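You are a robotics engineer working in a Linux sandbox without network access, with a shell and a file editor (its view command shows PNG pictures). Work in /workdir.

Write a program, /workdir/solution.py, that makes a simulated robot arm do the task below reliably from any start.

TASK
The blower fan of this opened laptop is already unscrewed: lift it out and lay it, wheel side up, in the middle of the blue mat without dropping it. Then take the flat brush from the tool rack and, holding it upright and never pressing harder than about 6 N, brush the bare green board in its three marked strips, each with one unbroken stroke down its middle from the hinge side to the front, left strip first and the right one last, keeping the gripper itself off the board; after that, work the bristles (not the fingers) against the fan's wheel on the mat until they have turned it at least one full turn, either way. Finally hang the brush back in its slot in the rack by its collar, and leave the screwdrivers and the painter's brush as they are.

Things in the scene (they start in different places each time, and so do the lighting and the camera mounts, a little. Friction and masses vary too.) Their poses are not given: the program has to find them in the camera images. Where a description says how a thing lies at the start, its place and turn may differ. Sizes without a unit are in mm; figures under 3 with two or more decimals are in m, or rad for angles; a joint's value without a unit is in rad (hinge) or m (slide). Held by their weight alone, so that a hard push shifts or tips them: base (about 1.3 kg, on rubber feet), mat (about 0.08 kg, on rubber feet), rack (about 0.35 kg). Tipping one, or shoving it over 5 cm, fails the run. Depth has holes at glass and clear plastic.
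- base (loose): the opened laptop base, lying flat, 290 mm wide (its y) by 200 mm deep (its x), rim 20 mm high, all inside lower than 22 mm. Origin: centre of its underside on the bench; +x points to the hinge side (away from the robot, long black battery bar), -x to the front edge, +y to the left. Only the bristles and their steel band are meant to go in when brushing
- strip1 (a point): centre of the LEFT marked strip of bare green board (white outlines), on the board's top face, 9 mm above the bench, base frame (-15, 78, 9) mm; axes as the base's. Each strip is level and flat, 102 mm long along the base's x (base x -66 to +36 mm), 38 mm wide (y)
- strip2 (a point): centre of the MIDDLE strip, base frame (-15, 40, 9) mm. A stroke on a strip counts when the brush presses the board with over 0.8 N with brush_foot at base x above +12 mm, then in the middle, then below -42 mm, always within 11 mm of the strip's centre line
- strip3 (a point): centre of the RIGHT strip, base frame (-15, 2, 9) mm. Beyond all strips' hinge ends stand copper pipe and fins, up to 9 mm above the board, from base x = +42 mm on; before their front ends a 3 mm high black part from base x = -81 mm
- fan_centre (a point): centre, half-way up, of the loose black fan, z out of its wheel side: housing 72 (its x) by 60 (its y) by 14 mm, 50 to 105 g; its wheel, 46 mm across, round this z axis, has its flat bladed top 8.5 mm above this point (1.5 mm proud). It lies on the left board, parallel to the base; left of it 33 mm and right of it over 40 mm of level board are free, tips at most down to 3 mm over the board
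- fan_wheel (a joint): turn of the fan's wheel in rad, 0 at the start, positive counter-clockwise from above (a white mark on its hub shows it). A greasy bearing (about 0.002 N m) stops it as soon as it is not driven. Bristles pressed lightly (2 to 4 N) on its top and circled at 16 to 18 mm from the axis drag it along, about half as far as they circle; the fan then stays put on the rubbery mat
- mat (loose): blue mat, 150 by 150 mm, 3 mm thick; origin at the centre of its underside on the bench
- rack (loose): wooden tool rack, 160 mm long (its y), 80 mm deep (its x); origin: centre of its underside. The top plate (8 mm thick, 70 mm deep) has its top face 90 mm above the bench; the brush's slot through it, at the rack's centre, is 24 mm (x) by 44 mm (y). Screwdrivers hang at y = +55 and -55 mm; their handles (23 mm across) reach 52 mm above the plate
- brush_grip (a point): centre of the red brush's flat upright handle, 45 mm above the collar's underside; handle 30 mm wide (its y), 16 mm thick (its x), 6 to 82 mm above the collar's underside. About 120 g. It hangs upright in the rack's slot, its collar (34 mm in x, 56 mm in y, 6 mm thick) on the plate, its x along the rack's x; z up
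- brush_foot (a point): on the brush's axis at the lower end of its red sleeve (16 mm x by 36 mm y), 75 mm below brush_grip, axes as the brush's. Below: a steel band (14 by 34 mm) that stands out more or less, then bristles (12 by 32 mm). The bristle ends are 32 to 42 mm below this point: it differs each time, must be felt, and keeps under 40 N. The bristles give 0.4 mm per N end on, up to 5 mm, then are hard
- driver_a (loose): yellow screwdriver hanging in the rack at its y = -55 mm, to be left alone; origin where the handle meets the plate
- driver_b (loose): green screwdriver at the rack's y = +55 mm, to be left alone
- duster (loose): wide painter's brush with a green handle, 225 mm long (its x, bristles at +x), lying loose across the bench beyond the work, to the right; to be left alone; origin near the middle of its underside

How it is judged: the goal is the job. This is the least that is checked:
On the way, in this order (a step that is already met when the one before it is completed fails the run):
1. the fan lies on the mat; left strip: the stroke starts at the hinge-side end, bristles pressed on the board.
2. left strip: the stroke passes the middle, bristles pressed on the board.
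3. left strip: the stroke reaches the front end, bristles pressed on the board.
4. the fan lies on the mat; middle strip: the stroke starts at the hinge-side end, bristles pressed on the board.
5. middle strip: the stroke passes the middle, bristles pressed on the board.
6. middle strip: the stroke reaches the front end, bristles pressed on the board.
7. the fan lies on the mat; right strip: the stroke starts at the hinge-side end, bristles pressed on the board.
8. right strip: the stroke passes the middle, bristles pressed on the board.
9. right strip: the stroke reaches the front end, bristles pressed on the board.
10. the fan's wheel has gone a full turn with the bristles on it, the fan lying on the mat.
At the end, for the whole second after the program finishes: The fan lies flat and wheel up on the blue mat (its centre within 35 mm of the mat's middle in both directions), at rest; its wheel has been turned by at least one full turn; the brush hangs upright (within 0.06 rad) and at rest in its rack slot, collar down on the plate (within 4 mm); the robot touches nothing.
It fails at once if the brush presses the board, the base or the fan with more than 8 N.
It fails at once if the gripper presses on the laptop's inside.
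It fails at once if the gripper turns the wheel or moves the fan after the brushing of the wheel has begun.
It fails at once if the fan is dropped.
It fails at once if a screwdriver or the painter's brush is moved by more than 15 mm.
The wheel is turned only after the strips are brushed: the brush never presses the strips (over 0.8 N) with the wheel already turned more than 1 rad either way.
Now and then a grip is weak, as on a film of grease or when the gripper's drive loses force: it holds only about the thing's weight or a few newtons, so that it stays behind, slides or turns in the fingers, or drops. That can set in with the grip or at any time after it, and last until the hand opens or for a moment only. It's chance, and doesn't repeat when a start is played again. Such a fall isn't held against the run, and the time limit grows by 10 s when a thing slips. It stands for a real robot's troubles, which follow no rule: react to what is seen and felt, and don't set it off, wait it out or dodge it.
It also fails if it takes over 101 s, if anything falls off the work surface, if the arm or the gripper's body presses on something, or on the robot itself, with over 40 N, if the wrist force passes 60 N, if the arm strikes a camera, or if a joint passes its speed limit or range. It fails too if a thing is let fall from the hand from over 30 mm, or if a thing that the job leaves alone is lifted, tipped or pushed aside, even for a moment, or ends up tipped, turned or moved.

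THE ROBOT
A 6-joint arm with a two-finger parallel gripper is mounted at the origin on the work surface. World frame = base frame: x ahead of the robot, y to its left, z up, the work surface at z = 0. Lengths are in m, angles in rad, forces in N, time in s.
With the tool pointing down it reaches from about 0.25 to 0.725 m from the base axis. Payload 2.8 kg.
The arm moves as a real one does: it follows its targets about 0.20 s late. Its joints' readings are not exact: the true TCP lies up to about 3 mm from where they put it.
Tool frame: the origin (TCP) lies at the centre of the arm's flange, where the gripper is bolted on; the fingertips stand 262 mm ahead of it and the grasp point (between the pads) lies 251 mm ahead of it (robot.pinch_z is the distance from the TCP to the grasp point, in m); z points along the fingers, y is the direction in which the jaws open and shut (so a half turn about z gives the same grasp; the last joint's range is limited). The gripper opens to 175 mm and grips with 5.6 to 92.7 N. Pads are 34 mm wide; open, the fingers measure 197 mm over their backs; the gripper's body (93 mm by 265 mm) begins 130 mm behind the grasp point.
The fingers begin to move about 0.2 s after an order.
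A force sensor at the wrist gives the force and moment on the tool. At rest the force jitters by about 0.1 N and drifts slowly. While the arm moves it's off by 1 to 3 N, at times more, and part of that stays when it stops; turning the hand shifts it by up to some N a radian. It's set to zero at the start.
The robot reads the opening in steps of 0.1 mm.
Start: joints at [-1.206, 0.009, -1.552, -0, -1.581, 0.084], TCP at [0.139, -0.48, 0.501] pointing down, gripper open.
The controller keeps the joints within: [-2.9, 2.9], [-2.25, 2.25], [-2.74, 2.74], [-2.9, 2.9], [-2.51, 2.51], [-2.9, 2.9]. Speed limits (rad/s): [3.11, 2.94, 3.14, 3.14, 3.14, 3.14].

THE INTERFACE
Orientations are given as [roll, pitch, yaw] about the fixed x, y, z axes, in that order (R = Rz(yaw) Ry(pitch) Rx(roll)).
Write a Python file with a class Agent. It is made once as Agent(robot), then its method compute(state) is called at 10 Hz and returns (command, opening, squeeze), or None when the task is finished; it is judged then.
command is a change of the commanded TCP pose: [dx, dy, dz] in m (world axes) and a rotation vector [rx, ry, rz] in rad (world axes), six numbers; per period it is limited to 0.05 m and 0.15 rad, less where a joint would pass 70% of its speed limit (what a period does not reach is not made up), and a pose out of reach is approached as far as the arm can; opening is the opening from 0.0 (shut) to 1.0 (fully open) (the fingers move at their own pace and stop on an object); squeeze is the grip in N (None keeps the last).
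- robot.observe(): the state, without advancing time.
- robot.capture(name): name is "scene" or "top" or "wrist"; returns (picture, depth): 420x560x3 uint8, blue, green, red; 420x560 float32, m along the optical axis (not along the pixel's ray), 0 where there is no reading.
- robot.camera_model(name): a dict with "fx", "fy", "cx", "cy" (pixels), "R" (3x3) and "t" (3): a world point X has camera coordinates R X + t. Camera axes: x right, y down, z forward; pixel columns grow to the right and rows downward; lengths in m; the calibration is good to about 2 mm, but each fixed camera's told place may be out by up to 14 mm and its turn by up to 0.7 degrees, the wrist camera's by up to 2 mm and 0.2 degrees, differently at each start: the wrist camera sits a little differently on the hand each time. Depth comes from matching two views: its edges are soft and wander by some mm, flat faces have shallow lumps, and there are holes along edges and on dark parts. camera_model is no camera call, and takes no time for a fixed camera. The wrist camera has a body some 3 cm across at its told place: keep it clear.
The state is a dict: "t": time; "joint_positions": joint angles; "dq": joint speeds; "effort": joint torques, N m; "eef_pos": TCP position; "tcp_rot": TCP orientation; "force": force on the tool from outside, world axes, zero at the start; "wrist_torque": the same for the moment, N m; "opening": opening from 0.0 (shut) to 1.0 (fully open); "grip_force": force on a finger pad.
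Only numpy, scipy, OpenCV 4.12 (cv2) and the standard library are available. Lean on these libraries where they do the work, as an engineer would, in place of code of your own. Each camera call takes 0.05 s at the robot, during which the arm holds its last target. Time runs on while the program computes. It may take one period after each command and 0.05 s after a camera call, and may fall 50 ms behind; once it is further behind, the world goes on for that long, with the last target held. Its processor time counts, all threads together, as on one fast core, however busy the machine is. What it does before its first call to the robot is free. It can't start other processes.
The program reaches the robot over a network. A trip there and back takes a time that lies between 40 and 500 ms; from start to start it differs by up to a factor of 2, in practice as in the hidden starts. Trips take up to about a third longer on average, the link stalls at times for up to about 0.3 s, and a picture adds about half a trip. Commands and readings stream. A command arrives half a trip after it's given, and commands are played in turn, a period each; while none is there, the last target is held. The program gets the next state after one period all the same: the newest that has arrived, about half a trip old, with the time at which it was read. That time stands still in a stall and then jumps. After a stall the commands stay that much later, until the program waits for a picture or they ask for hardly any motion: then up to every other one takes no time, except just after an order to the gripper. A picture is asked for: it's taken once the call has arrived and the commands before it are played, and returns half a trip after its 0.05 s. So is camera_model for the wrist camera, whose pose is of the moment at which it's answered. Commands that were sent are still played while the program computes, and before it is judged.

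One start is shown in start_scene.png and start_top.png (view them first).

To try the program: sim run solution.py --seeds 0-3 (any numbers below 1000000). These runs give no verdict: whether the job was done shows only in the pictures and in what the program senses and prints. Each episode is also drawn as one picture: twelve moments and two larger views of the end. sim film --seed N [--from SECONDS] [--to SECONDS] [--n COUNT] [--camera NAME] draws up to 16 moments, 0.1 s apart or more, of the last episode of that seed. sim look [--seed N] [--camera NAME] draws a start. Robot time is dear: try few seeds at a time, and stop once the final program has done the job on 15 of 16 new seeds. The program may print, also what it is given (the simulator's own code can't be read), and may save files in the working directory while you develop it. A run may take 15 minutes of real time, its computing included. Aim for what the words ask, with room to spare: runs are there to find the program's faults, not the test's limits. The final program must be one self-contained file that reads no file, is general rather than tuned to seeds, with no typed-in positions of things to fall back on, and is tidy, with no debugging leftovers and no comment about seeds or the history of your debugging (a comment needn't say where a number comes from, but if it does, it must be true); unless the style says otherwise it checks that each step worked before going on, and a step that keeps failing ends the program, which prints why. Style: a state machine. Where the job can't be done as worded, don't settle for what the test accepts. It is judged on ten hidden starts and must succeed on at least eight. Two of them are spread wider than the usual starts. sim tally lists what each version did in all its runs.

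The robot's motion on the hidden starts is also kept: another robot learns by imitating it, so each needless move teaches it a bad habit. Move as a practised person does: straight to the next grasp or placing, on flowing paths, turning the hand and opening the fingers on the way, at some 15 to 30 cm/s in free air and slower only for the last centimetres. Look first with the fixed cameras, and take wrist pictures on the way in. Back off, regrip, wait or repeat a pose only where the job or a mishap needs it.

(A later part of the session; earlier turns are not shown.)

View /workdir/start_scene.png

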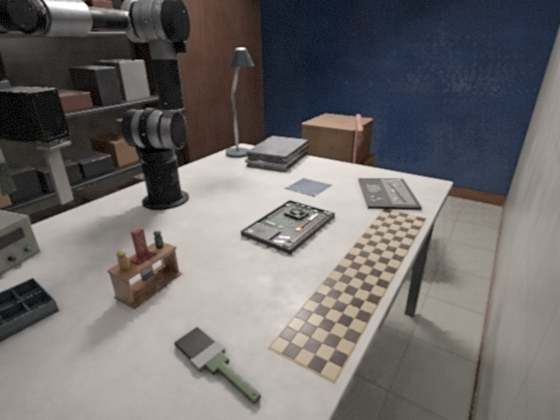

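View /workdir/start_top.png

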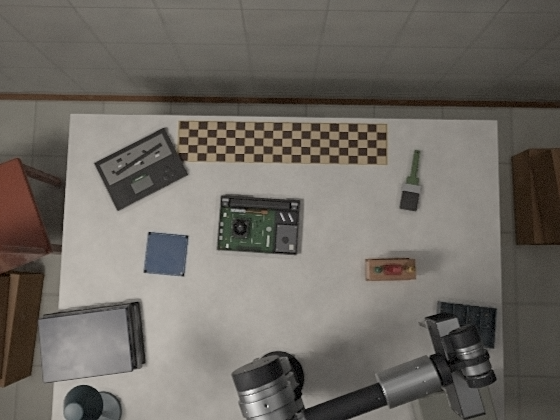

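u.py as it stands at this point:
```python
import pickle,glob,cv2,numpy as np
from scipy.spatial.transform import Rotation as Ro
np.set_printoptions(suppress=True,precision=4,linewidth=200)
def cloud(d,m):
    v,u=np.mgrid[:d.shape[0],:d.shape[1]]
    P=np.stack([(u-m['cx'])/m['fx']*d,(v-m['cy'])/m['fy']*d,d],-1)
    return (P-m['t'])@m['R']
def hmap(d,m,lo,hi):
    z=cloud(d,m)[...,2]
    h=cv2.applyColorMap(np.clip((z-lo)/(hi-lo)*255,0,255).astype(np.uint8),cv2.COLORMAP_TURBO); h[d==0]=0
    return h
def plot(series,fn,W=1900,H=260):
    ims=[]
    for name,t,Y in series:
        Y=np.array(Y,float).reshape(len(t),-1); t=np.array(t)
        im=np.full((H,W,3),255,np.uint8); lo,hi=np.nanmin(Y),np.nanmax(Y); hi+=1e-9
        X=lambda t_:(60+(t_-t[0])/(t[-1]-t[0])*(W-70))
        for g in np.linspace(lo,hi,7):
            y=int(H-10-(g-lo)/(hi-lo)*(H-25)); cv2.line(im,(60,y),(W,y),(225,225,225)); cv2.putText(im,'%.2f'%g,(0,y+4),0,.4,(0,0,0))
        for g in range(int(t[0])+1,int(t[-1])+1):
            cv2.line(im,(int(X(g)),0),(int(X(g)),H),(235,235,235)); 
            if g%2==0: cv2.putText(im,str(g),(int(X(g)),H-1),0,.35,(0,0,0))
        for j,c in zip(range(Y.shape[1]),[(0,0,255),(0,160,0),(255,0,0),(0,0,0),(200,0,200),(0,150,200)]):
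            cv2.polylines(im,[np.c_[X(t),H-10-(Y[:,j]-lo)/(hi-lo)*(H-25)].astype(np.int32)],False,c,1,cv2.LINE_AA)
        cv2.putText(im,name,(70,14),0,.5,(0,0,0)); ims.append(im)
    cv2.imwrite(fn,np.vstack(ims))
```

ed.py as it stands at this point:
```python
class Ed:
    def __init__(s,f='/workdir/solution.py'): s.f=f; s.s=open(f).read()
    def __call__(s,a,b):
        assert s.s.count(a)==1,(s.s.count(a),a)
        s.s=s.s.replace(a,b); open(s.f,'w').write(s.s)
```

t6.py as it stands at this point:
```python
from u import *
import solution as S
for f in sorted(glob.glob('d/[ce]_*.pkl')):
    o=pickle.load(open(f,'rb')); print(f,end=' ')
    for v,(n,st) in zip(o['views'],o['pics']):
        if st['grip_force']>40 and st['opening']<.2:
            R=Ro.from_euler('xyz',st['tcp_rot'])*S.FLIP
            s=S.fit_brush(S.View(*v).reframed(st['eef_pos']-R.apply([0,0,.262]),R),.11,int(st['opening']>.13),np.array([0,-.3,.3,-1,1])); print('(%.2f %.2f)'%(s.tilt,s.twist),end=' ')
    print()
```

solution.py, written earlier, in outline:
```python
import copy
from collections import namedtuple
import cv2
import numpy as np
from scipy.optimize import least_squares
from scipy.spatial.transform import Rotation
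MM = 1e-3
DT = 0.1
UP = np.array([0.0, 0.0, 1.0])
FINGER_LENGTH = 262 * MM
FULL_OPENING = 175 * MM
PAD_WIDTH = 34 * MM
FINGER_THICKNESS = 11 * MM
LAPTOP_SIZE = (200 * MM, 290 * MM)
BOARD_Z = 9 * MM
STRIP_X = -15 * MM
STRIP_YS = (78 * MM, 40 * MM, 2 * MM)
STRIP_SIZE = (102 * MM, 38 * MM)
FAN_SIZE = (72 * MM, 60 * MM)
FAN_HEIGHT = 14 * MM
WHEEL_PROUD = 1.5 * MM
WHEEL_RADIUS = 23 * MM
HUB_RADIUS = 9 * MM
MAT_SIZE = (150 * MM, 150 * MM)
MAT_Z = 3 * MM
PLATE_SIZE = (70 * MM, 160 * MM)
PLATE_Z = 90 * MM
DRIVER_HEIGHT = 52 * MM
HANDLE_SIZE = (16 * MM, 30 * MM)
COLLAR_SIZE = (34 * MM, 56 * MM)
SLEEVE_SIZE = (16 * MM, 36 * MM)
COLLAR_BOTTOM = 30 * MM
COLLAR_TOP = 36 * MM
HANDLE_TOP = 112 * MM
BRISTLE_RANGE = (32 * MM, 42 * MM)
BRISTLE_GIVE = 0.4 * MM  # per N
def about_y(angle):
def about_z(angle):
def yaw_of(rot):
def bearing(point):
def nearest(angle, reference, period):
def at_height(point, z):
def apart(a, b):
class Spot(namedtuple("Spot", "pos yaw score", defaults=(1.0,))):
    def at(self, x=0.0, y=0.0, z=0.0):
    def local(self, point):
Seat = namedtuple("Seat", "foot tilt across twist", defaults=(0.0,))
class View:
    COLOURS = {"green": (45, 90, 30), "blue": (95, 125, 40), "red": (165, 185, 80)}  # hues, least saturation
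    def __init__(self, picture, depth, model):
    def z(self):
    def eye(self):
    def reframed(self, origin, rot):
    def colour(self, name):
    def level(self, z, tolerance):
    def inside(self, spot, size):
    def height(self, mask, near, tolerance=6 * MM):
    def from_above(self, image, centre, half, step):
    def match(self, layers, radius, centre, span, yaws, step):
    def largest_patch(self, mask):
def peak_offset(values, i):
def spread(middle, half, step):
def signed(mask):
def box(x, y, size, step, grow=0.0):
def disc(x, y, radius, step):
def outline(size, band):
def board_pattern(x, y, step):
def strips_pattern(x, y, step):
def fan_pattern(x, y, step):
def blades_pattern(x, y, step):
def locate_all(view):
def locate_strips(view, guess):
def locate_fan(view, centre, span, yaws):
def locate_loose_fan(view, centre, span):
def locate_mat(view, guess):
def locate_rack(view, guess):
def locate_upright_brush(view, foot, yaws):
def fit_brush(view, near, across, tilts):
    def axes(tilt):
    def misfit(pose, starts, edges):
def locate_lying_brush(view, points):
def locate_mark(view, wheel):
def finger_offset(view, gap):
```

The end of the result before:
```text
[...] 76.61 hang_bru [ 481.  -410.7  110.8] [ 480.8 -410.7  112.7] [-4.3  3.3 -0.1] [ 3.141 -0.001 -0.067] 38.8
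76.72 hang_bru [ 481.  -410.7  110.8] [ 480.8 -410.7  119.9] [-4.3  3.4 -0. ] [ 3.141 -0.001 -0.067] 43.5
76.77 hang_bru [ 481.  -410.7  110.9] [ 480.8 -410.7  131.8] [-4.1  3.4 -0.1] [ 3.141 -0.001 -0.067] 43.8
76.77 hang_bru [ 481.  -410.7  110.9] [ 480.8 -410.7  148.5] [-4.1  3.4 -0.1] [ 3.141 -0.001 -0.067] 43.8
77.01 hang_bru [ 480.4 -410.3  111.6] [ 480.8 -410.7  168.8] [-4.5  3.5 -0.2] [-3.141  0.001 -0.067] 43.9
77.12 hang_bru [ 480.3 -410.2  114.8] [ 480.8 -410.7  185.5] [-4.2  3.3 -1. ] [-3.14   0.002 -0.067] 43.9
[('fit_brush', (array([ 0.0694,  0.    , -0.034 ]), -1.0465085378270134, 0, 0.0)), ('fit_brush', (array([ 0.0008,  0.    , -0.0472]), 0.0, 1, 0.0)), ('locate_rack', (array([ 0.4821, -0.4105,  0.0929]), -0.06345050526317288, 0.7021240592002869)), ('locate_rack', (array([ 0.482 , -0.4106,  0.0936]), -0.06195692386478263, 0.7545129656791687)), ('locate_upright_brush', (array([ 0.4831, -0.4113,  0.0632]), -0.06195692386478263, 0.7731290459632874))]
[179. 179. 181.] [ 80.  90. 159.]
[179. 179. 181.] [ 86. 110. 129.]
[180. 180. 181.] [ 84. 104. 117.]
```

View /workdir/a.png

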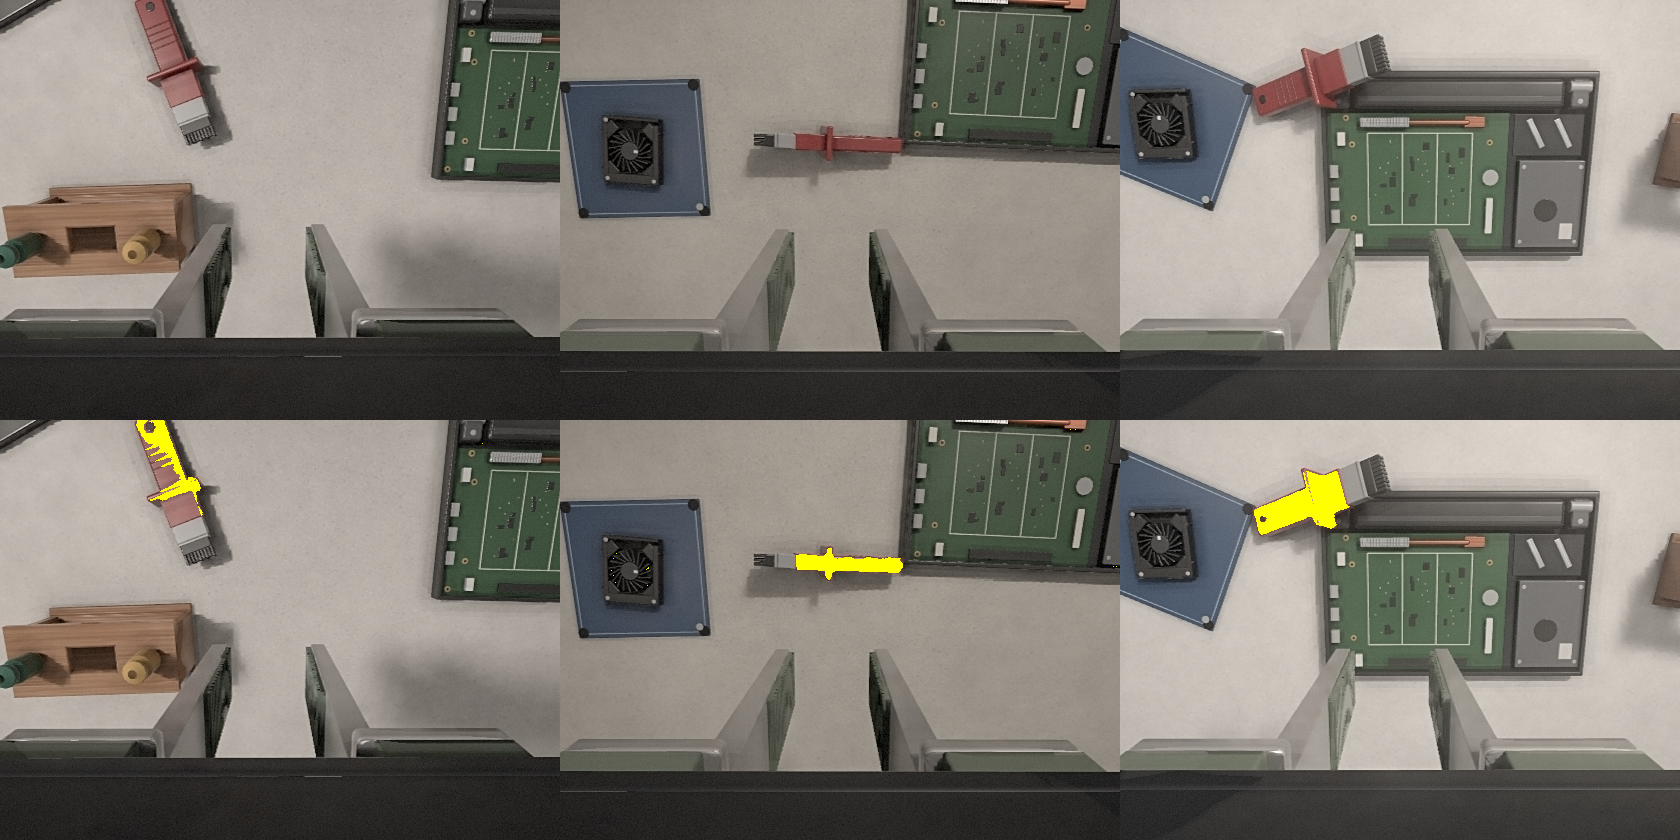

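```bash
cd /workdir; python3 - <<'E'
from u import *
from scipy.optimize import least_squares
L=pickle.load(open('d/f_1685382.pkl','rb'))['log']
Q=np.array([l['st']['joint_positions'] for l in L]);P=np.array([l['st']['eef_pos'] for l in L]);Z=Ro.from_euler('xyz',[l['st']['tcp_rot'] for l in L]).apply([0,0,1])
q=Q[:,1];p=q-Q[:,2]
A=np.c_[np.cos(q),np.cos(p),np.ones(len(q)),Z[:,2]]; c=np.linalg.lstsq(A,P[:,2],rcond=None)[0];print(c,(A@c-P[:,2]).std(),Q.min(0),Q.max(0))
for f in sorted(glob.glob('d/[cef]_*.pkl')):
    L=pickle.load(open(f,'rb'))['log']; print(sorted(set(round(float(l['zero']),1) for l in L if l['name'] in('stroke','turn_wheel'))),end=' ')
E
python3 - <<'E'
from ed import Ed
R=Ed()
R('"red": (165, 185, 80)','"red": (168, 184, 45)')
# twist
R('''    points = view.points[view.valid & view.colour("red") & (abs(y) < 6 * MM) & (np.hypot(x, z) < near)].astype(float)
''','''    middle_band = (abs(y) < HANDLE_SIZE[across] / 2 - 4 * MM) & (np.hypot(x, z) < near)
    points = view.points[view.valid & view.colour("red") & middle_band].astype(float)
''')
R("tilt, twist = (angle if abs(angle) > 0.03 else 0.0 for angle in (tilt, float(twist)))",
  "tilt, twist = tilt * (abs(tilt) > 0.03), float(twist) * (abs(twist) > 0.07)  # less than that is noise")
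# latch
R('''        if not self.history or self.time > self.history[-1].t:''','''        self.faltered = self.faltered or self.grip_is_weak()
        if not self.history or self.time > self.history[-1].t:''')
R('''        self.history = []
        self.update(robot.observe())
''','''        self.history = []
        self.held_width = self.on_loss = self.gripped_at = None
        self.faltered = False  # whether the grip has been weak since the last picture
        self.load_pos = None  # where the last load left the fingers
        self.update(robot.observe())
''')
R('''        self.held_width = self.on_loss = self.gripped_at = None
        self.lens''','''        self.lens''')
R('''        return settled and self.grip_force < 0.9 * self.squeeze
''','''        return settled and self.grip_force < 0.9 * self.squeeze

    def has_faltered(self):
        return self.faltered
''')
R('''            self.held_width = None
            raise Mishap("the load has left''','''            self.held_width, self.load_pos = None, self.seen_pos
            raise Mishap("the load has left''')
R("self.held_width, self.jaws = None, jaws\n","self.held_width, self.load_pos, self.jaws = None, self.seen_pos, jaws\n")
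R("self.held_width, self.on_loss, self.gripped_at = width, on_loss, self.time\n","self.held_width, self.on_loss, self.gripped_at, self.faltered = width, on_loss, self.time, False\n")
R('''        yield from self.wait(settle)
        picture, depth''','''        yield from self.wait(settle)
        self.faltered = False
        picture, depth''')
R("if arm.grip_is_weak() or abs(self.level","if arm.faltered or abs(self.level")
R("[-0.6, 0, 0]), arm.grip_is_weak))","[-0.6, 0, 0])))")
R("yaw, slant, arm.grip_is_weak))","yaw, slant))")
R("arm.glide(legs, stop=arm.grip_is_weak)","arm.glide(legs, stop=arm.has_faltered)")
R('''    def feel_surface(self, point, yaw, slant, stop=never):
        """Bring the bristles down to a surface, starting over this point of it; True if they touch it."""
        arm = self.arm
        shortest, longest = self.bristles
''','''    def feel_surface(self, point, yaw, slant, wary=True):
        """Bring the bristles down to a surface, starting over this point of it; True if they touch it.

        If wary, a faltering grip ends the descent, as the brush may then hang lower than was seen.
        """
        arm = self.arm
        shortest, longest = self.bristles
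        stop = arm.has_faltered if wary else never
        in_air = np.median([reading.force for reading in arm.history[-12:]])
''')
R("self.touch.feel(longest - shortest + 5 * MM, slant, stop))","self.touch.feel(longest - shortest + 5 * MM, slant, in_air, stop))")
R("def feel(self, depth, slant, stop=never):","def feel(self, depth, slant, in_air, stop):")
R('''        keeps the joints from reversing under load, which would make the hand dip.
''','''        keeps the joints from reversing under load, which would make the hand dip.
        `in_air` is a rough reading of the force with the brush hanging free.
''')
R('''        bottom, first = arm.pos[2] - depth, len(arm.history) - 1
''','''        if arm.force - in_air > 2.0:  # pressing already, so there is no zero to be had
            yield arm.go(arm.pos + (arm.force - in_air) * BRISTLE_GIVE * UP)
            return False
        bottom, first = arm.pos[2] - depth, len(arm.history) - 1
''')
R("yield from self.feel_surface(point, yaw, np.zeros(3))","yield from self.feel_surface(point, yaw, np.zeros(3), wary=False)")
R('''        arm = self.arm
        yield from self.see_brush_held()
        shortest, longest''','''        arm = self.arm
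        faltered = arm.faltered
        _, firm = yield from self.see_brush_held()
        if faltered and firm:  # the weakness has passed and left the brush fit for work
            return self.next_brushing()
        shortest, longest''')
# search
R('''        arm = self.arm
        lost = arm.seen_pos
        yield from self.look_over(lost, 130 * MM, FAN_JAWS)
        view = yield from arm.look()
        found = locate_loose_fan(view, at_height(lost, 25 * MM), 130 * MM)
        if found is None:
            raise Mishap("no fan is seen lying wheel up", self.recover_fan)
''','''        arm = self.arm
        for height in (130 * MM, 200 * MM):
            yield from self.look_over(arm.load_pos, height, FAN_JAWS)
            view = yield from arm.look()
            found = locate_loose_fan(view, at_height(arm.load_pos, 25 * MM), height)
            if found is not None:
                break
        else:
            raise Mishap("no fan is seen lying wheel up")
''')
R('''        if merit < 1.5 * MM:
''','''        if merit < 1.5 * MM:
            arm.load_pos = top
''')
R('''        lost = self.rack.pos if apart(arm.seen_pos, self.rack.pos) < 40 * MM else arm.seen_pos
        yield from self.look_over(lost, 240 * MM, BRUSH_JAWS)
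        view = yield from arm.look()
        points = view.largest_patch(view.colour("red") & (view.z < 190 * MM))
        if points is None or len(points) < 150:
            raise Mishap("the brush is not seen", self.recover_brush)
''','''        looked_at = self.rack.pos if apart(arm.load_pos, self.rack.pos) < 40 * MM else arm.load_pos
        yield from self.look_over(looked_at, 240 * MM, BRUSH_JAWS)
        view = yield from arm.look()
        points = red_patch(view)
        in_view = points is not None and len(points) > 150
        points = points if in_view else red_patch(self.top_view())
        if points is None:
            raise Mishap("the brush is not seen")
        arm.load_pos = np.median(points, axis=0)
        if not in_view or apart(arm.load_pos, looked_at) > 140 * MM:
            raise Mishap("the brush has fallen too far off to be seen well", self.recover_brush)
''')
R('''def locate_all(view):''','''def red_patch(view):
    """Points of the brush's red parts, or None."""
    return view.largest_patch(view.colour("red") & (view.z < 210 * MM))


def locate_all(view):''')
R('''    patches = [view.largest_patch(m) for m in (green, blue, view.colour("red") & ~flat & (view.z < 0.22))]
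''','''    patches = [view.largest_patch(green), view.largest_patch(blue), red_patch(view)]
''')
R('''        found = locate_all(View(*self.robot.capture("top"), self.robot.camera_model("top")))
''','''        found = locate_all(self.top_view())
''')
R('''    # ---- the fan

''','''    def top_view(self):
        return View(*self.robot.capture("top"), self.robot.camera_model("top"))

    # ---- the fan

''')
R('''        tilt, width = np.sign(lying.tilt) * FALLEN_TILT, HANDLE_SIZE[lying.across]
        hand = about_z(frame.yaw) * about_y(lying.tilt - tilt)
''','''        width = HANDLE_SIZE[lying.across]
        for tilt in np.sign(lying.tilt) * np.array(FALLEN_TILTS):
            hand = about_z(frame.yaw) * about_y(lying.tilt - tilt)
            if WRIST_RANGE[0] < apart(frame.pos + hand.apply(WRIST_LENGTH * UP), 0.0) < WRIST_RANGE[1]:
                break
''')
R('''FALLEN_TILT = np.pi / 3  # between the fingers and a brush that is picked up lying
''','''FALLEN_TILTS = (1.05, 1.2, 1.35, 1.5)  # between the fingers and a brush picked up lying, best first
''')
R('''FINGER_THICKNESS = 11 * MM
''','''FINGER_THICKNESS = 11 * MM
WRIST_LENGTH = 0.36  # from the fingertips to the wrist's bend
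WRIST_RANGE = (0.28, 0.79)  # of that bend from the base axis, with the hand near the bench
''')
R('''        side = np.sign(nearest(yaw_of(rot), bearing(tips), 2 * np.pi) - bearing(tips)) or 1.0
        yaw = bearing(stand) + side * np.pi / 2  # the hand leans across the arm, where the wrist is free
''','''        # The hand will lean across the arm, where the wrist is free, and away from a rack nearby.
        if apart(stand, self.rack.pos) < 0.45:
            side = np.copysign(1.0, (bearing(self.rack.pos) - bearing(stand)) * self.seat.tilt)
        else:
            side = np.copysign(1.0, yaw_of(rot) - bearing(tips))
        yaw = bearing(stand) + side * np.pi / 2
''')
R("arm.glide(legs, about_z(yaw - yaw_of(rot)) * rot, turn_from=1)","arm.glide(legs, about_z(0.65 * (yaw - yaw_of(rot))) * rot, turn_from=1)")
E
cd /workdir; python3 t6.py; python3 - <<'E'
from u import *
import solution as S
for f in sorted(glob.glob('d/[a-f]_*.pkl')):
    o=pickle.load(open(f,'rb')); v=S.View(*o['views'][0]); r=S.locate_all(v); rk=[n[1] for n in o['notes'] if n[0].endswith('_rack')][0]
    print([round(x.score,2) for x in r],len(S.red_patch(v)),round(float(S.apart(r[2].pos,rk[0])),3),end=' | ')
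o=pickle.load(open('d/f_1685752.pkl','rb')); v=S.View(*o['views'][5]); print(S.locate_lying_brush(v,S.red_patch(v)))
E
```

```text
[0.1966 0.5011 0.4058 0.1147] 0.009206142337619265 [-1.2064 -0.3728 -2.0845 -0.8707 -1.7915 -2.0062] [ 1.211   0.8436 -1.0783  0.7799 -1.1465  0.9365]
[-1.2] [-1.3, -1.2] [-1.1, -1.0] [-1.2, -1.1] [-1.0, -0.9] [-1.2, -1.1] [-1.3, -1.1] [-1.0] [-1.0, -0.9] [-1.0] [-1.2] [-1.2, -1.0] [-1.1] [-1.1, -1.0, 4.4] [-1.0, -0.9] [-1.2, -1.1] [] d/c_1272308.pkl (-0.00 -0.00) (0.00 -0.00) (-0.00 -0.00) (-0.00 -0.00) 
d/c_1278715.pkl (-0.00 0.00) (-0.00 -0.00) (-0.00 0.00) (-0.00 0.00) 
d/c_1285543.pkl (-0.00 0.00) (-0.00 0.00) (0.00 0.00) (0.00 0.00) (0.00 0.00) (0.00 0.00) (0.00 0.00) 
d/c_1288590.pkl (-0.00 -0.00) (0.00 0.00) (0.00 -0.00) (-0.00 0.00) 
d/c_1322973.pkl (-0.00 0.00) (-0.00 0.00) (-0.00 0.00) (-0.00 -0.00) 
d/c_1362531.pkl (-0.00 0.00) (-0.24 0.00) (-0.24 0.00) (0.00 -0.00) (0.00 -0.00) (0.00 -0.00) (-0.00 0.00) (-0.00 0.00) (-0.00 -0.00) (-0.00 0.00) 
d/e_1452890.pkl (-1.04 0.15) (-1.04 0.15) (0.00 0.14) (0.00 0.13) (0.00 0.13) (0.00 0.15) 
d/e_1452975.pkl (-1.04 -0.00) (-1.04 -0.00) (0.00 -0.00) (0.00 -0.00) (-0.00 -0.00) (-0.00 -0.00) 
d/e_1453059.pkl (1.05 -0.00) (1.05 -0.00) (-0.00 0.00) (-0.00 0.00) (0.00 0.00) (0.00 0.00) 
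[0.73, 0.88, 0.89] 120 0.028 | [0.7, 0.91, 0.89] 139 0.019 | [0.74, 0.85, 0.87] 122 0.007 | [0.68, 0.88, 0.87] 123 0.017 | [0.72, 0.86, 0.9] 99 0.011 | [0.76, 0.88, 0.9] 146 0.005 | [0.73, 0.64, 0.88] 100 0.011 | [0.69, 0.79, 0.88] 110 0.021 | [0.79, 0.86, 0.86] 133 0.014 | [0.76, 0.88, 0.87] 127 0.022 | [0.73, 0.85, 0.89] 139 0.009 | [0.69, 0.91, 0.88] 129 0.02 | [0.73, 0.63, 0.88] 113 0.025 | [0.72, 0.84, 0.89] 115 0.012 | [0.76, 0.91, 0.91] 113 0.021 | [0.64, 0.76, 0.9] 110 0.008 | [0.74, 0.62, 0.87] 119 0.027 | [0.76, 0.83, 0.89] 97 0.023 | [0.75, 0.89, 0.89] 123 0.013 | [0.79, 0.49, 0.92] 163 0.02 | [0.67, 0.76, 0.84] 106 0.025 | [0.74, 0.87, 0.89] 140 0.01 | [0.74, 0.88, 0.89] 131 0.006 | [0.78, 0.82, 0.84] 88 0.02 | (Spot(pos=array([0.5969, 0.3526, 0.0224]), yaw=np.float64(0.40023535328596815), score=1.0), Seat(foot=array([-0.0501,  0.    , -0.0016]), tilt=1.6847906275032556, across=1, twist=np.float64(0.0)))
```

```bash
cd /workdir; python3 - <<'E'
from u import *
import solution as S
ims=[]
for f in sorted(glob.glob('d/[a-f]_*.pkl')):
    o=pickle.load(open(f,'rb')); v=S.View(*o['views'][0]); r=S.locate_all(v)
    m=v.inside(r[1],(.12,.12)); b=v.bench if hasattr(v,'bench') else None
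    print('%.2f'%r[1].score,np.percentile(v.hue[m],[2,50,98]),np.percentile(v.saturation[m],[2,50,98]),(np.percentile(v.grey[m],[2,50,98])/v.white).round(2), 'green',len(v.largest_patch(v.colour('green')&(v.z<.06))))
    if r[1].score<.65:
        p=o['views'][0][0].copy(); q=p.copy(); q[v.colour('blue')]=(0,255,255); q[v.colour('green')]=(255,0,255); ims.append(np.hstack([p[100:330,50:510],q[100:330,50:510]]))
cv2.imwrite('a.png',cv2.resize(np.vstack(ims),None,fx=2,fy=2))
E
```

View /workdir/a.png

```text
0.88 [107. 108. 108.] [78. 85. 89.] [0.46 0.49 0.52] green 1663
0.91 [108. 109. 109.] [ 96. 100. 104.] [0.42 0.45 0.48] green 1505
0.85 [109. 109. 110.] [84. 90. 94.] [0.39 0.42 0.45] green 1468
0.88 [106. 107. 108.] [91. 95. 98.] [0.35 0.41 0.47] green 1585
0.86 [107. 108. 109.] [ 91.  97. 102.] [0.33 0.37 0.4 ] green 1683
0.88 [109. 109. 110.] [88. 93. 97.] [0.44 0.48 0.51] green 1608
0.64 [108. 109. 110.] [52. 57. 61.] [0.47 0.53 0.57] green 1174
0.79 [109. 109. 110.] [68. 72. 76.] [0.52 0.55 0.58] green 1199
0.86 [109. 109. 110.] [74. 84. 91.] [0.43 0.47 0.51] green 1647
0.88 [108. 109. 110.] [ 92.  96. 100.] [0.26 0.31 0.36] green 1582
0.85 [108. 109. 110.] [ 88.  94. 103.] [0.4  0.47 0.52] green 1606
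0.91 [109. 110. 111.] [75. 82. 88.] [0.43 0.47 0.5 ] green 1590
0.63 [109. 110. 111.] [48. 54. 63.] [0.55 0.59 0.65] green 1205
0.84 [107. 108. 109.] [79. 86. 91.] [0.4  0.45 0.48] green 1710
0.91 [108. 109. 109.] [100. 104. 110.] [0.36 0.39 0.43] green 1688
0.76 [109. 110. 110.] [59. 64. 69.] [0.46 0.5  0.53] green 873
0.62 [108. 109. 110.] [50. 55. 58.] [0.56 0.6  0.64] green 1238
0.83 [106. 107. 108.] [74. 78. 81.] [0.41 0.45 0.48] green 1417
0.89 [108. 108. 109.] [ 99.38 106.   112.  ] [0.42 0.45 0.48] green 1674
0.49 [110. 111. 113.] [35. 50. 62.] [0.48 0.53 0.6 ] green 1531
0.76 [109. 110. 111.] [65.02 91.   95.  ] [0.33 0.45 0.48] green 906
0.87 [108. 109. 110.] [88. 94. 99.] [0.43 0.48 0.51] green 1568
0.88 [108. 109. 110.] [72.32 82.   88.  ] [0.47 0.51 0.56] green 1568
0.82 [107. 109. 110.] [66. 76. 93.] [0.36 0.45 0.5 ] green 1364
```

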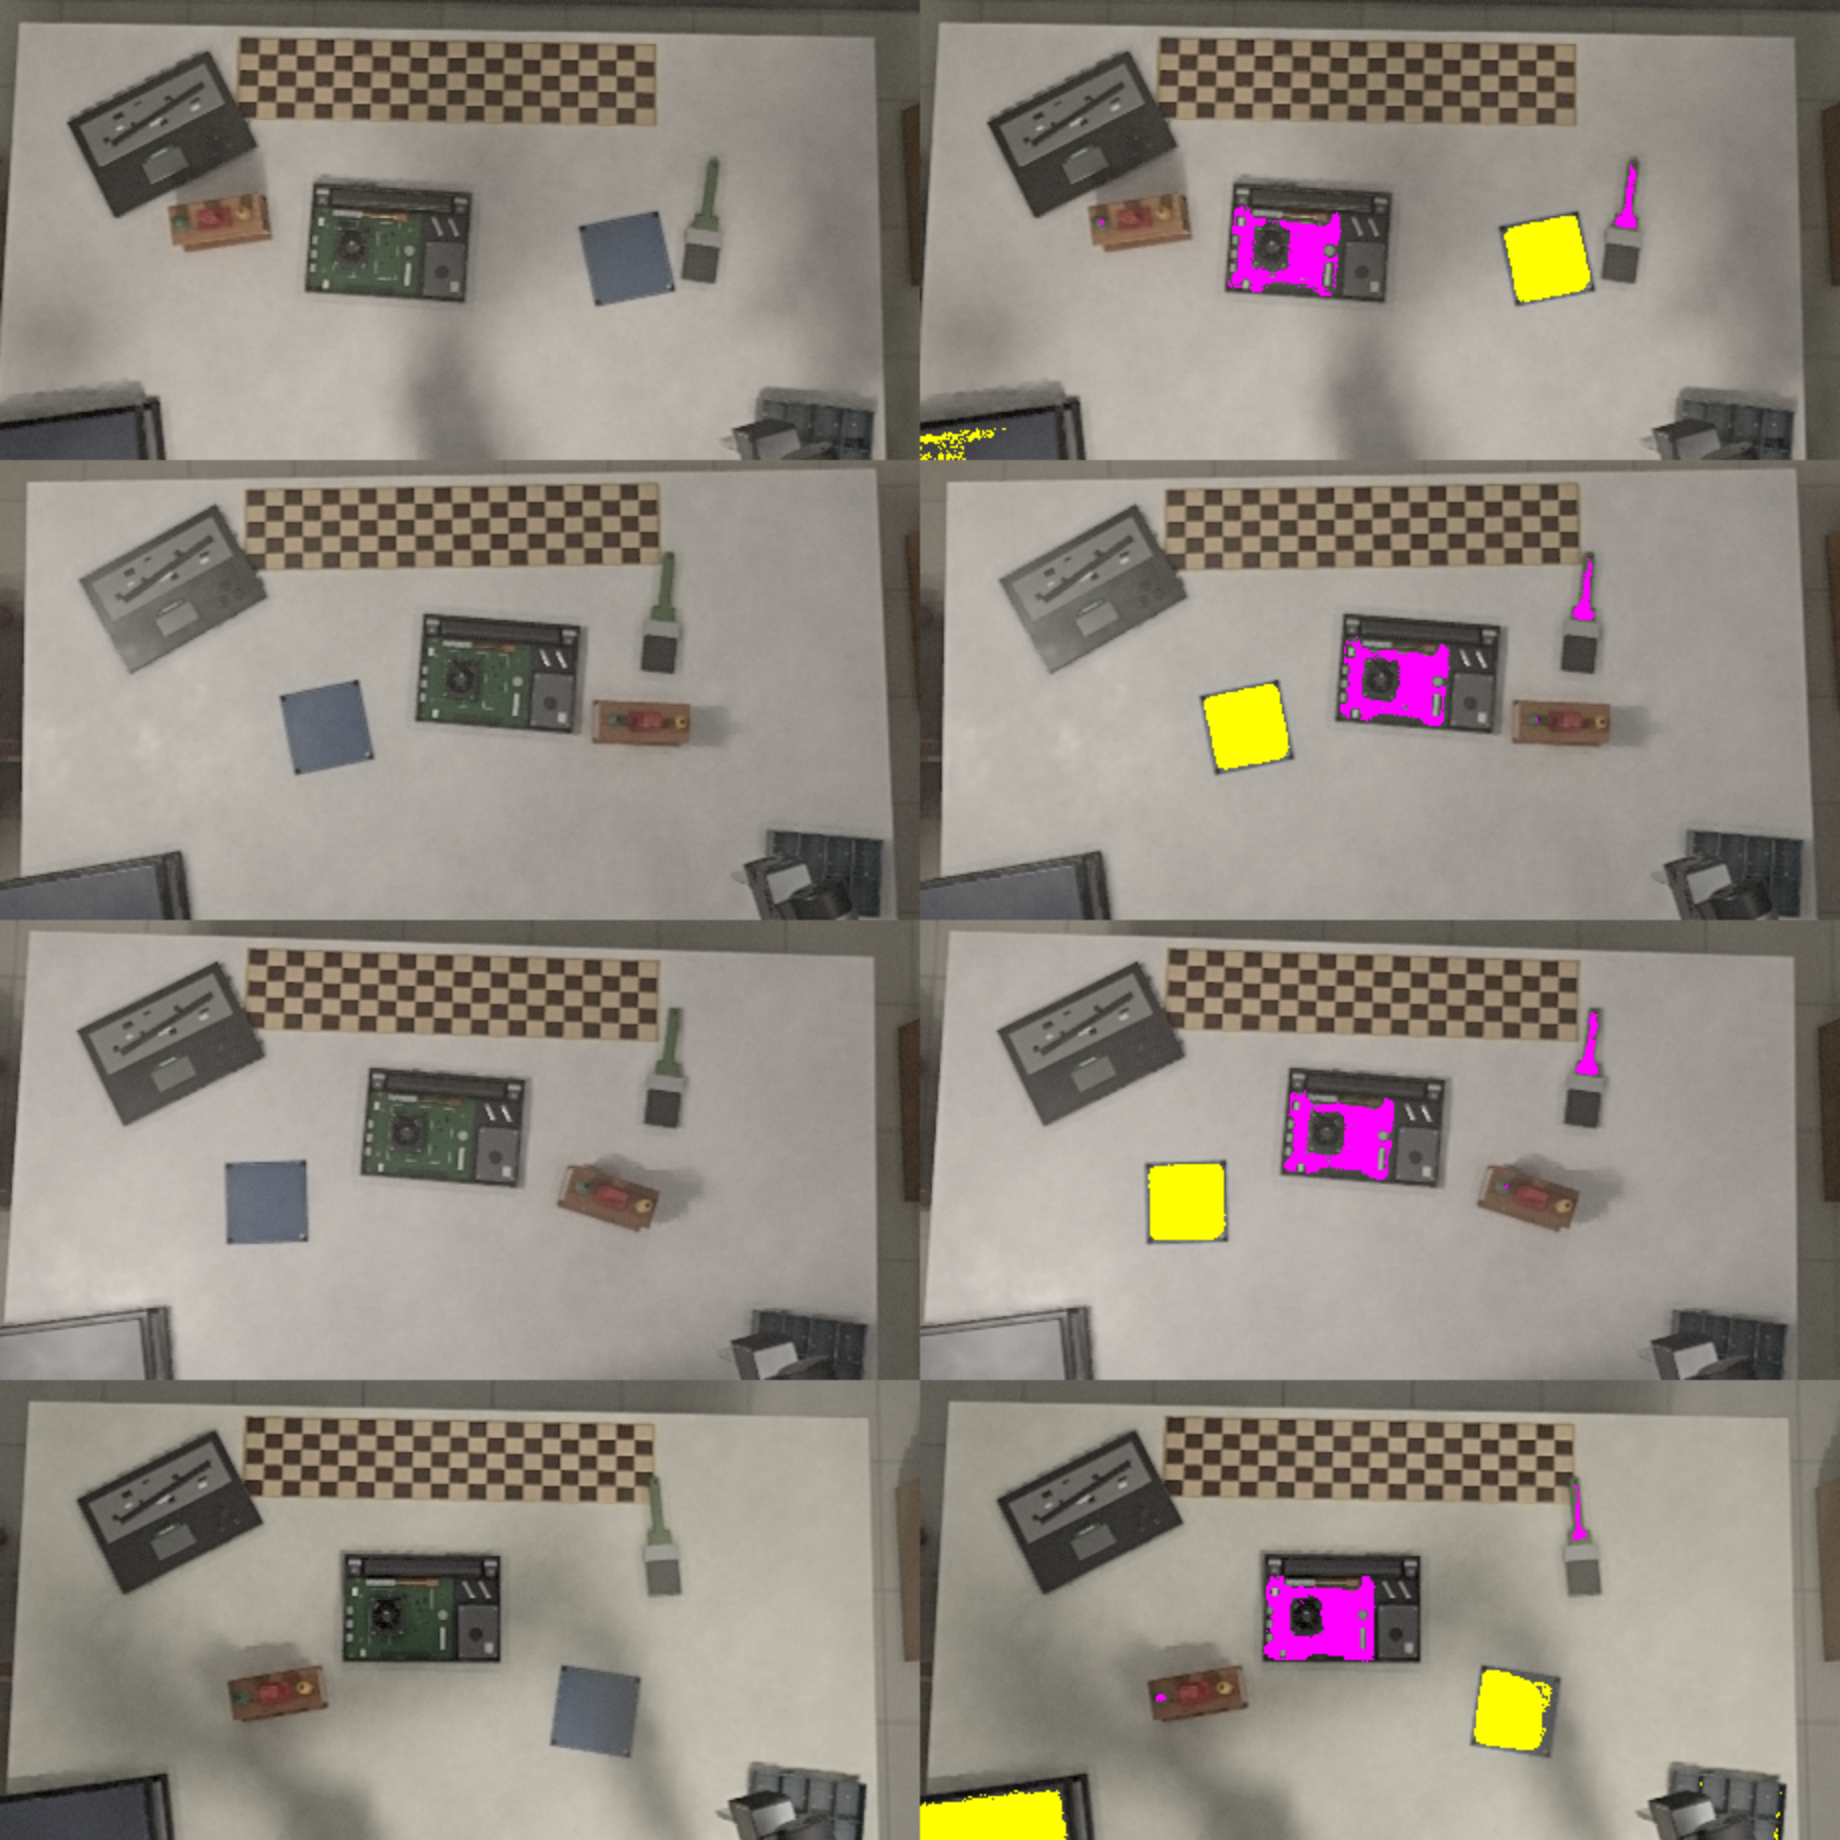

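```bash
cd /workdir; python3 - <<'E'
from ed import Ed
R=Ed()
R('"green": (45, 90, 30), "blue": (95, 125, 40)','"green": (45, 90, 20), "blue": (100, 122, 22)')
R("WRIST_LENGTH = 0.36  # from the fingertips to the wrist's bend","WRIST_LENGTH = 0.37  # from the fingertips to the wrist's bend, roughly")
R("        white = np.maximum(cv2.mean(picture, bench","        self.bench = bench\n        white = np.maximum(cv2.mean(picture, bench")
R('''    flat = view.z < 60 * MM
''','''    bench = view.points[view.bench][::20].astype(float)
    if len(bench) < 100:
        return None
    plane = least_squares(lambda p: bench[:, :2] @ p[:2] + p[2] - bench[:, 2], np.zeros(3),
                          loss="soft_l1", f_scale=5 * MM).x
    rise = view.z - view.points[..., :2] @ plane[:2] - plane[2]
    flat = abs(rise) < 30 * MM
''')
R('''    floor = mat[2] - MAT_Z
    dark, tall = view.grey < 0.6 * view.white, view.z > floor + 50 * MM
    return (view.match([(signed(dark), outline(LAPTOP_SIZE, 10 * MM)), (green, board_pattern)], 190 * MM,
                       board, 110 * MM, spread(0, 0.8, 0.05), 4 * MM),''','''    dark_and_raised = (np.clip((0.65 - view.grey / view.white) / 0.15, -1, 1)
                       + np.clip(rise / (7 * MM) - 1, -1, 1) * view.valid) / 2
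    plate = at_height(brush, plane @ [*brush[:2], 1.0] + PLATE_Z)
    return (view.match([(dark_and_raised, outline(LAPTOP_SIZE, 10 * MM)), (green, board_pattern)], 190 * MM,
                       board, 110 * MM, spread(0, 0.8, 0.05), 4 * MM),''')
R('''[(signed(tall) * view.valid, outline(PLATE_SIZE, 15 * MM))], 110 * MM,
                       at_height(brush, floor + PLATE_Z), 30 * MM,''','''[(signed(rise > 50 * MM) * view.valid, outline(PLATE_SIZE, 15 * MM))], 110 * MM,
                       plate, 30 * MM,''')
R("min(spot.score for spot in found) < 0.4:","min(spot.score for spot in found) < 0.3:")
E
cat > t7.py <<'E'
from u import *
import solution as S,sys
for f in sorted(glob.glob('d/[a-o]_*.pkl')):
    o=pickle.load(open(f,'rb')); v=S.View(*o['views'][0]); r=S.locate_all(v); g=lambda e:S.Spot(*[n[1] for n in o['notes'] if n[0].endswith(e)][0])
    st=S.Spot(r[0].at(S.STRIP_X,S.STRIP_YS[1]),r[0].yaw); sh=g('_strips').pos-st.pos
    v1=S.View(*o['views'][1]); s2=S.locate_strips(v1,st)
    i=2 if len([n for n in o['notes'] if n[0].endswith('_fan')][:3]) else 2
    print([round(x.score,2) for x in r],(sh*1e3).round(),'yaw %.3f'%(g('_strips').yaw-st.yaw),'mat',((g('_mat').pos-r[1].pos-sh)*1e3).round(),'%.2f'%S.nearest(g('_mat').yaw-r[1].yaw,0,np.pi/2),'rack',((g('_rack').pos-r[2].pos-sh)*1e3).round(),'%.2f'%(g('_rack').yaw-r[2].yaw),'%.2f'%s2.score,((s2.pos-g('_strips').pos)*1e3).round(1))
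E
python3 t7.py
```

```text
[0.65, 0.89, 0.89] [ 10. -20.   7.] yaw -0.002 mat [-2. -1. -0.] 0.01 rack [ 2. -4.  6.] 0.01 0.89 [-0. -0.  0.]
[0.62, 0.76, 0.88] [ 5. 19. -3.] yaw 0.004 mat [-1. -1.  1.] -0.01 rack [-3. -0.  5.] 0.00 0.86 [-0. -0.  0.]
[0.65, 0.89, 0.87] [-1.  2.  8.] yaw 0.008 mat [ 6. -2. -0.] 0.01 rack [-3.  3.  0.] 0.00 0.85 [-0. -0.  0.]
[0.59, 0.86, 0.87] [12. -3.  9.] yaw 0.008 mat [-4.  1.  0.] -0.00 rack [ 3. -5.  1.] 0.00 0.85 [0. 0. 0.]
[0.67, 0.88, 0.9] [-8. -3. -8.] yaw 0.007 mat [ 2. -1.  3.] -0.01 rack [-2.  3.  0.] 0.02 0.83 [-0.  0.  0.]
[0.66, 0.86, 0.89] [-5.  6.  1.] yaw 0.001 mat [ 0. -1. -0.] 0.00 rack [ 0. -5.  1.] 0.02 0.83 [-0. -0.  0.]
[0.62, 0.9, 0.87] [ 0. 11.  5.] yaw -0.004 mat [-0.  1. -2.] -0.01 rack [ 1. -1.  3.] -0.00 0.80 [0. 0. 0.]
[0.61, 0.9, 0.86] [ 9. -9.  2.] yaw 0.006 mat [-2. -0. -4.] 0.01 rack [ 4. -7.  1.] 0.01 0.90 [-0.  0.  0.]
[0.65, 0.87, 0.86] [-10.  -3.  -1.] yaw 0.003 mat [ 2. -3.  2.] 0.00 rack [-4. -0.  3.] -0.01 0.82 [0. 0. 0.]
[0.66, 0.88, 0.87] [21. -0.  2.] yaw 0.002 mat [-1.  2.  3.] -0.01 rack [ 0. -5.  0.] -0.03 0.89 [0. 0. 0.]
[0.61, 0.85, 0.9] [ 2. 12. -3.] yaw 0.006 mat [ 3. -1. -1.] -0.00 rack [-4. -3.  0.] -0.00 0.87 [-0. -0.  0.]
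[0.64, 0.88, 0.87] [ -2. -16.   9.] yaw -0.005 mat [-3.  1. -0.] 0.00 rack [ 4. -3.  4.] -0.01 0.88 [ 0. -0. -0.]
[0.67, 0.92, 0.88] [-19. -12. -14.] yaw 0.006 mat [-2.  0.  1.] 0.00 rack [ 3. -7.  4.] 0.02 0.81 [-0.  0.  0.]
[0.65, 0.86, 0.89] [  2. -10.   5.] yaw -0.005 mat [-0.  0.  2.] -0.00 rack [-2. -2.  0.] -0.01 0.84 [-0.  0.  0.]
[0.69, 0.86, 0.92] [12. 16. -2.] yaw -0.004 mat [-1.  4.  3.] 0.00 rack [ 3. -0. -2.] 0.01 0.91 [ 0. -0.  0.]
[0.61, 0.92, 0.9] [ 6. -5. -2.] yaw 0.005 mat [-1.  2. -1.] 0.00 rack [-2. -2.  2.] -0.01 0.86 [ 0. -0.  0.]
[0.67, 0.9, 0.85] [ 20. -10.   8.] yaw -0.003 mat [-1. -0. -3.] -0.02 rack [ 3. -4.  0.] 0.02 0.93 [-0. -0.  0.]
[0.69, 0.89, 0.89] [-11. -17.   6.] yaw -0.010 mat [ 0.  3. -0.] 0.01 rack [-0. -3. -0.] -0.01 0.79 [-0.  0.  0.]
[0.63, 0.84, 0.88] [-4. -8. 12.] yaw 0.004 mat [-1.  1.  0.] 0.00 rack [ 3. -4.  4.] -0.01 0.82 [-0.  0.  0.]
[0.67, 0.85, 0.91] [  5.  18. -10.] yaw 0.007 mat [ 1. -2. -4.] 0.01 rack [-0.  1.  4.] 0.01 0.87 [ 0. -0.  0.]
[0.63, 0.81, 0.86] [-18. -14. -13.] yaw -0.001 mat [ 3. -3.  4.] 0.02 rack [-2. -0. -1.] 0.03 0.77 [ 0. -0.  0.]
[0.64, 0.87, 0.89] [ 6.  5. -7.] yaw 0.020 mat [-4. -0.  2.] 0.01 rack [ 4. -7.  3.] 0.02 0.85 [ 0. -0.  0.]
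[0.68, 0.84, 0.89] [1. 8. 3.] yaw 0.011 mat [-8.  1.  1.] 0.00 rack [ 4. -5.  3.] 0.01 0.84 [0. 0. 0.]
[0.66, 0.88, 0.85] [ 14. -15.   7.] yaw 0.005 mat [ 0. -2.  2.] 0.02 rack [ 0.  2. -2.] -0.03 0.89 [ 0. -0.  0.]
```

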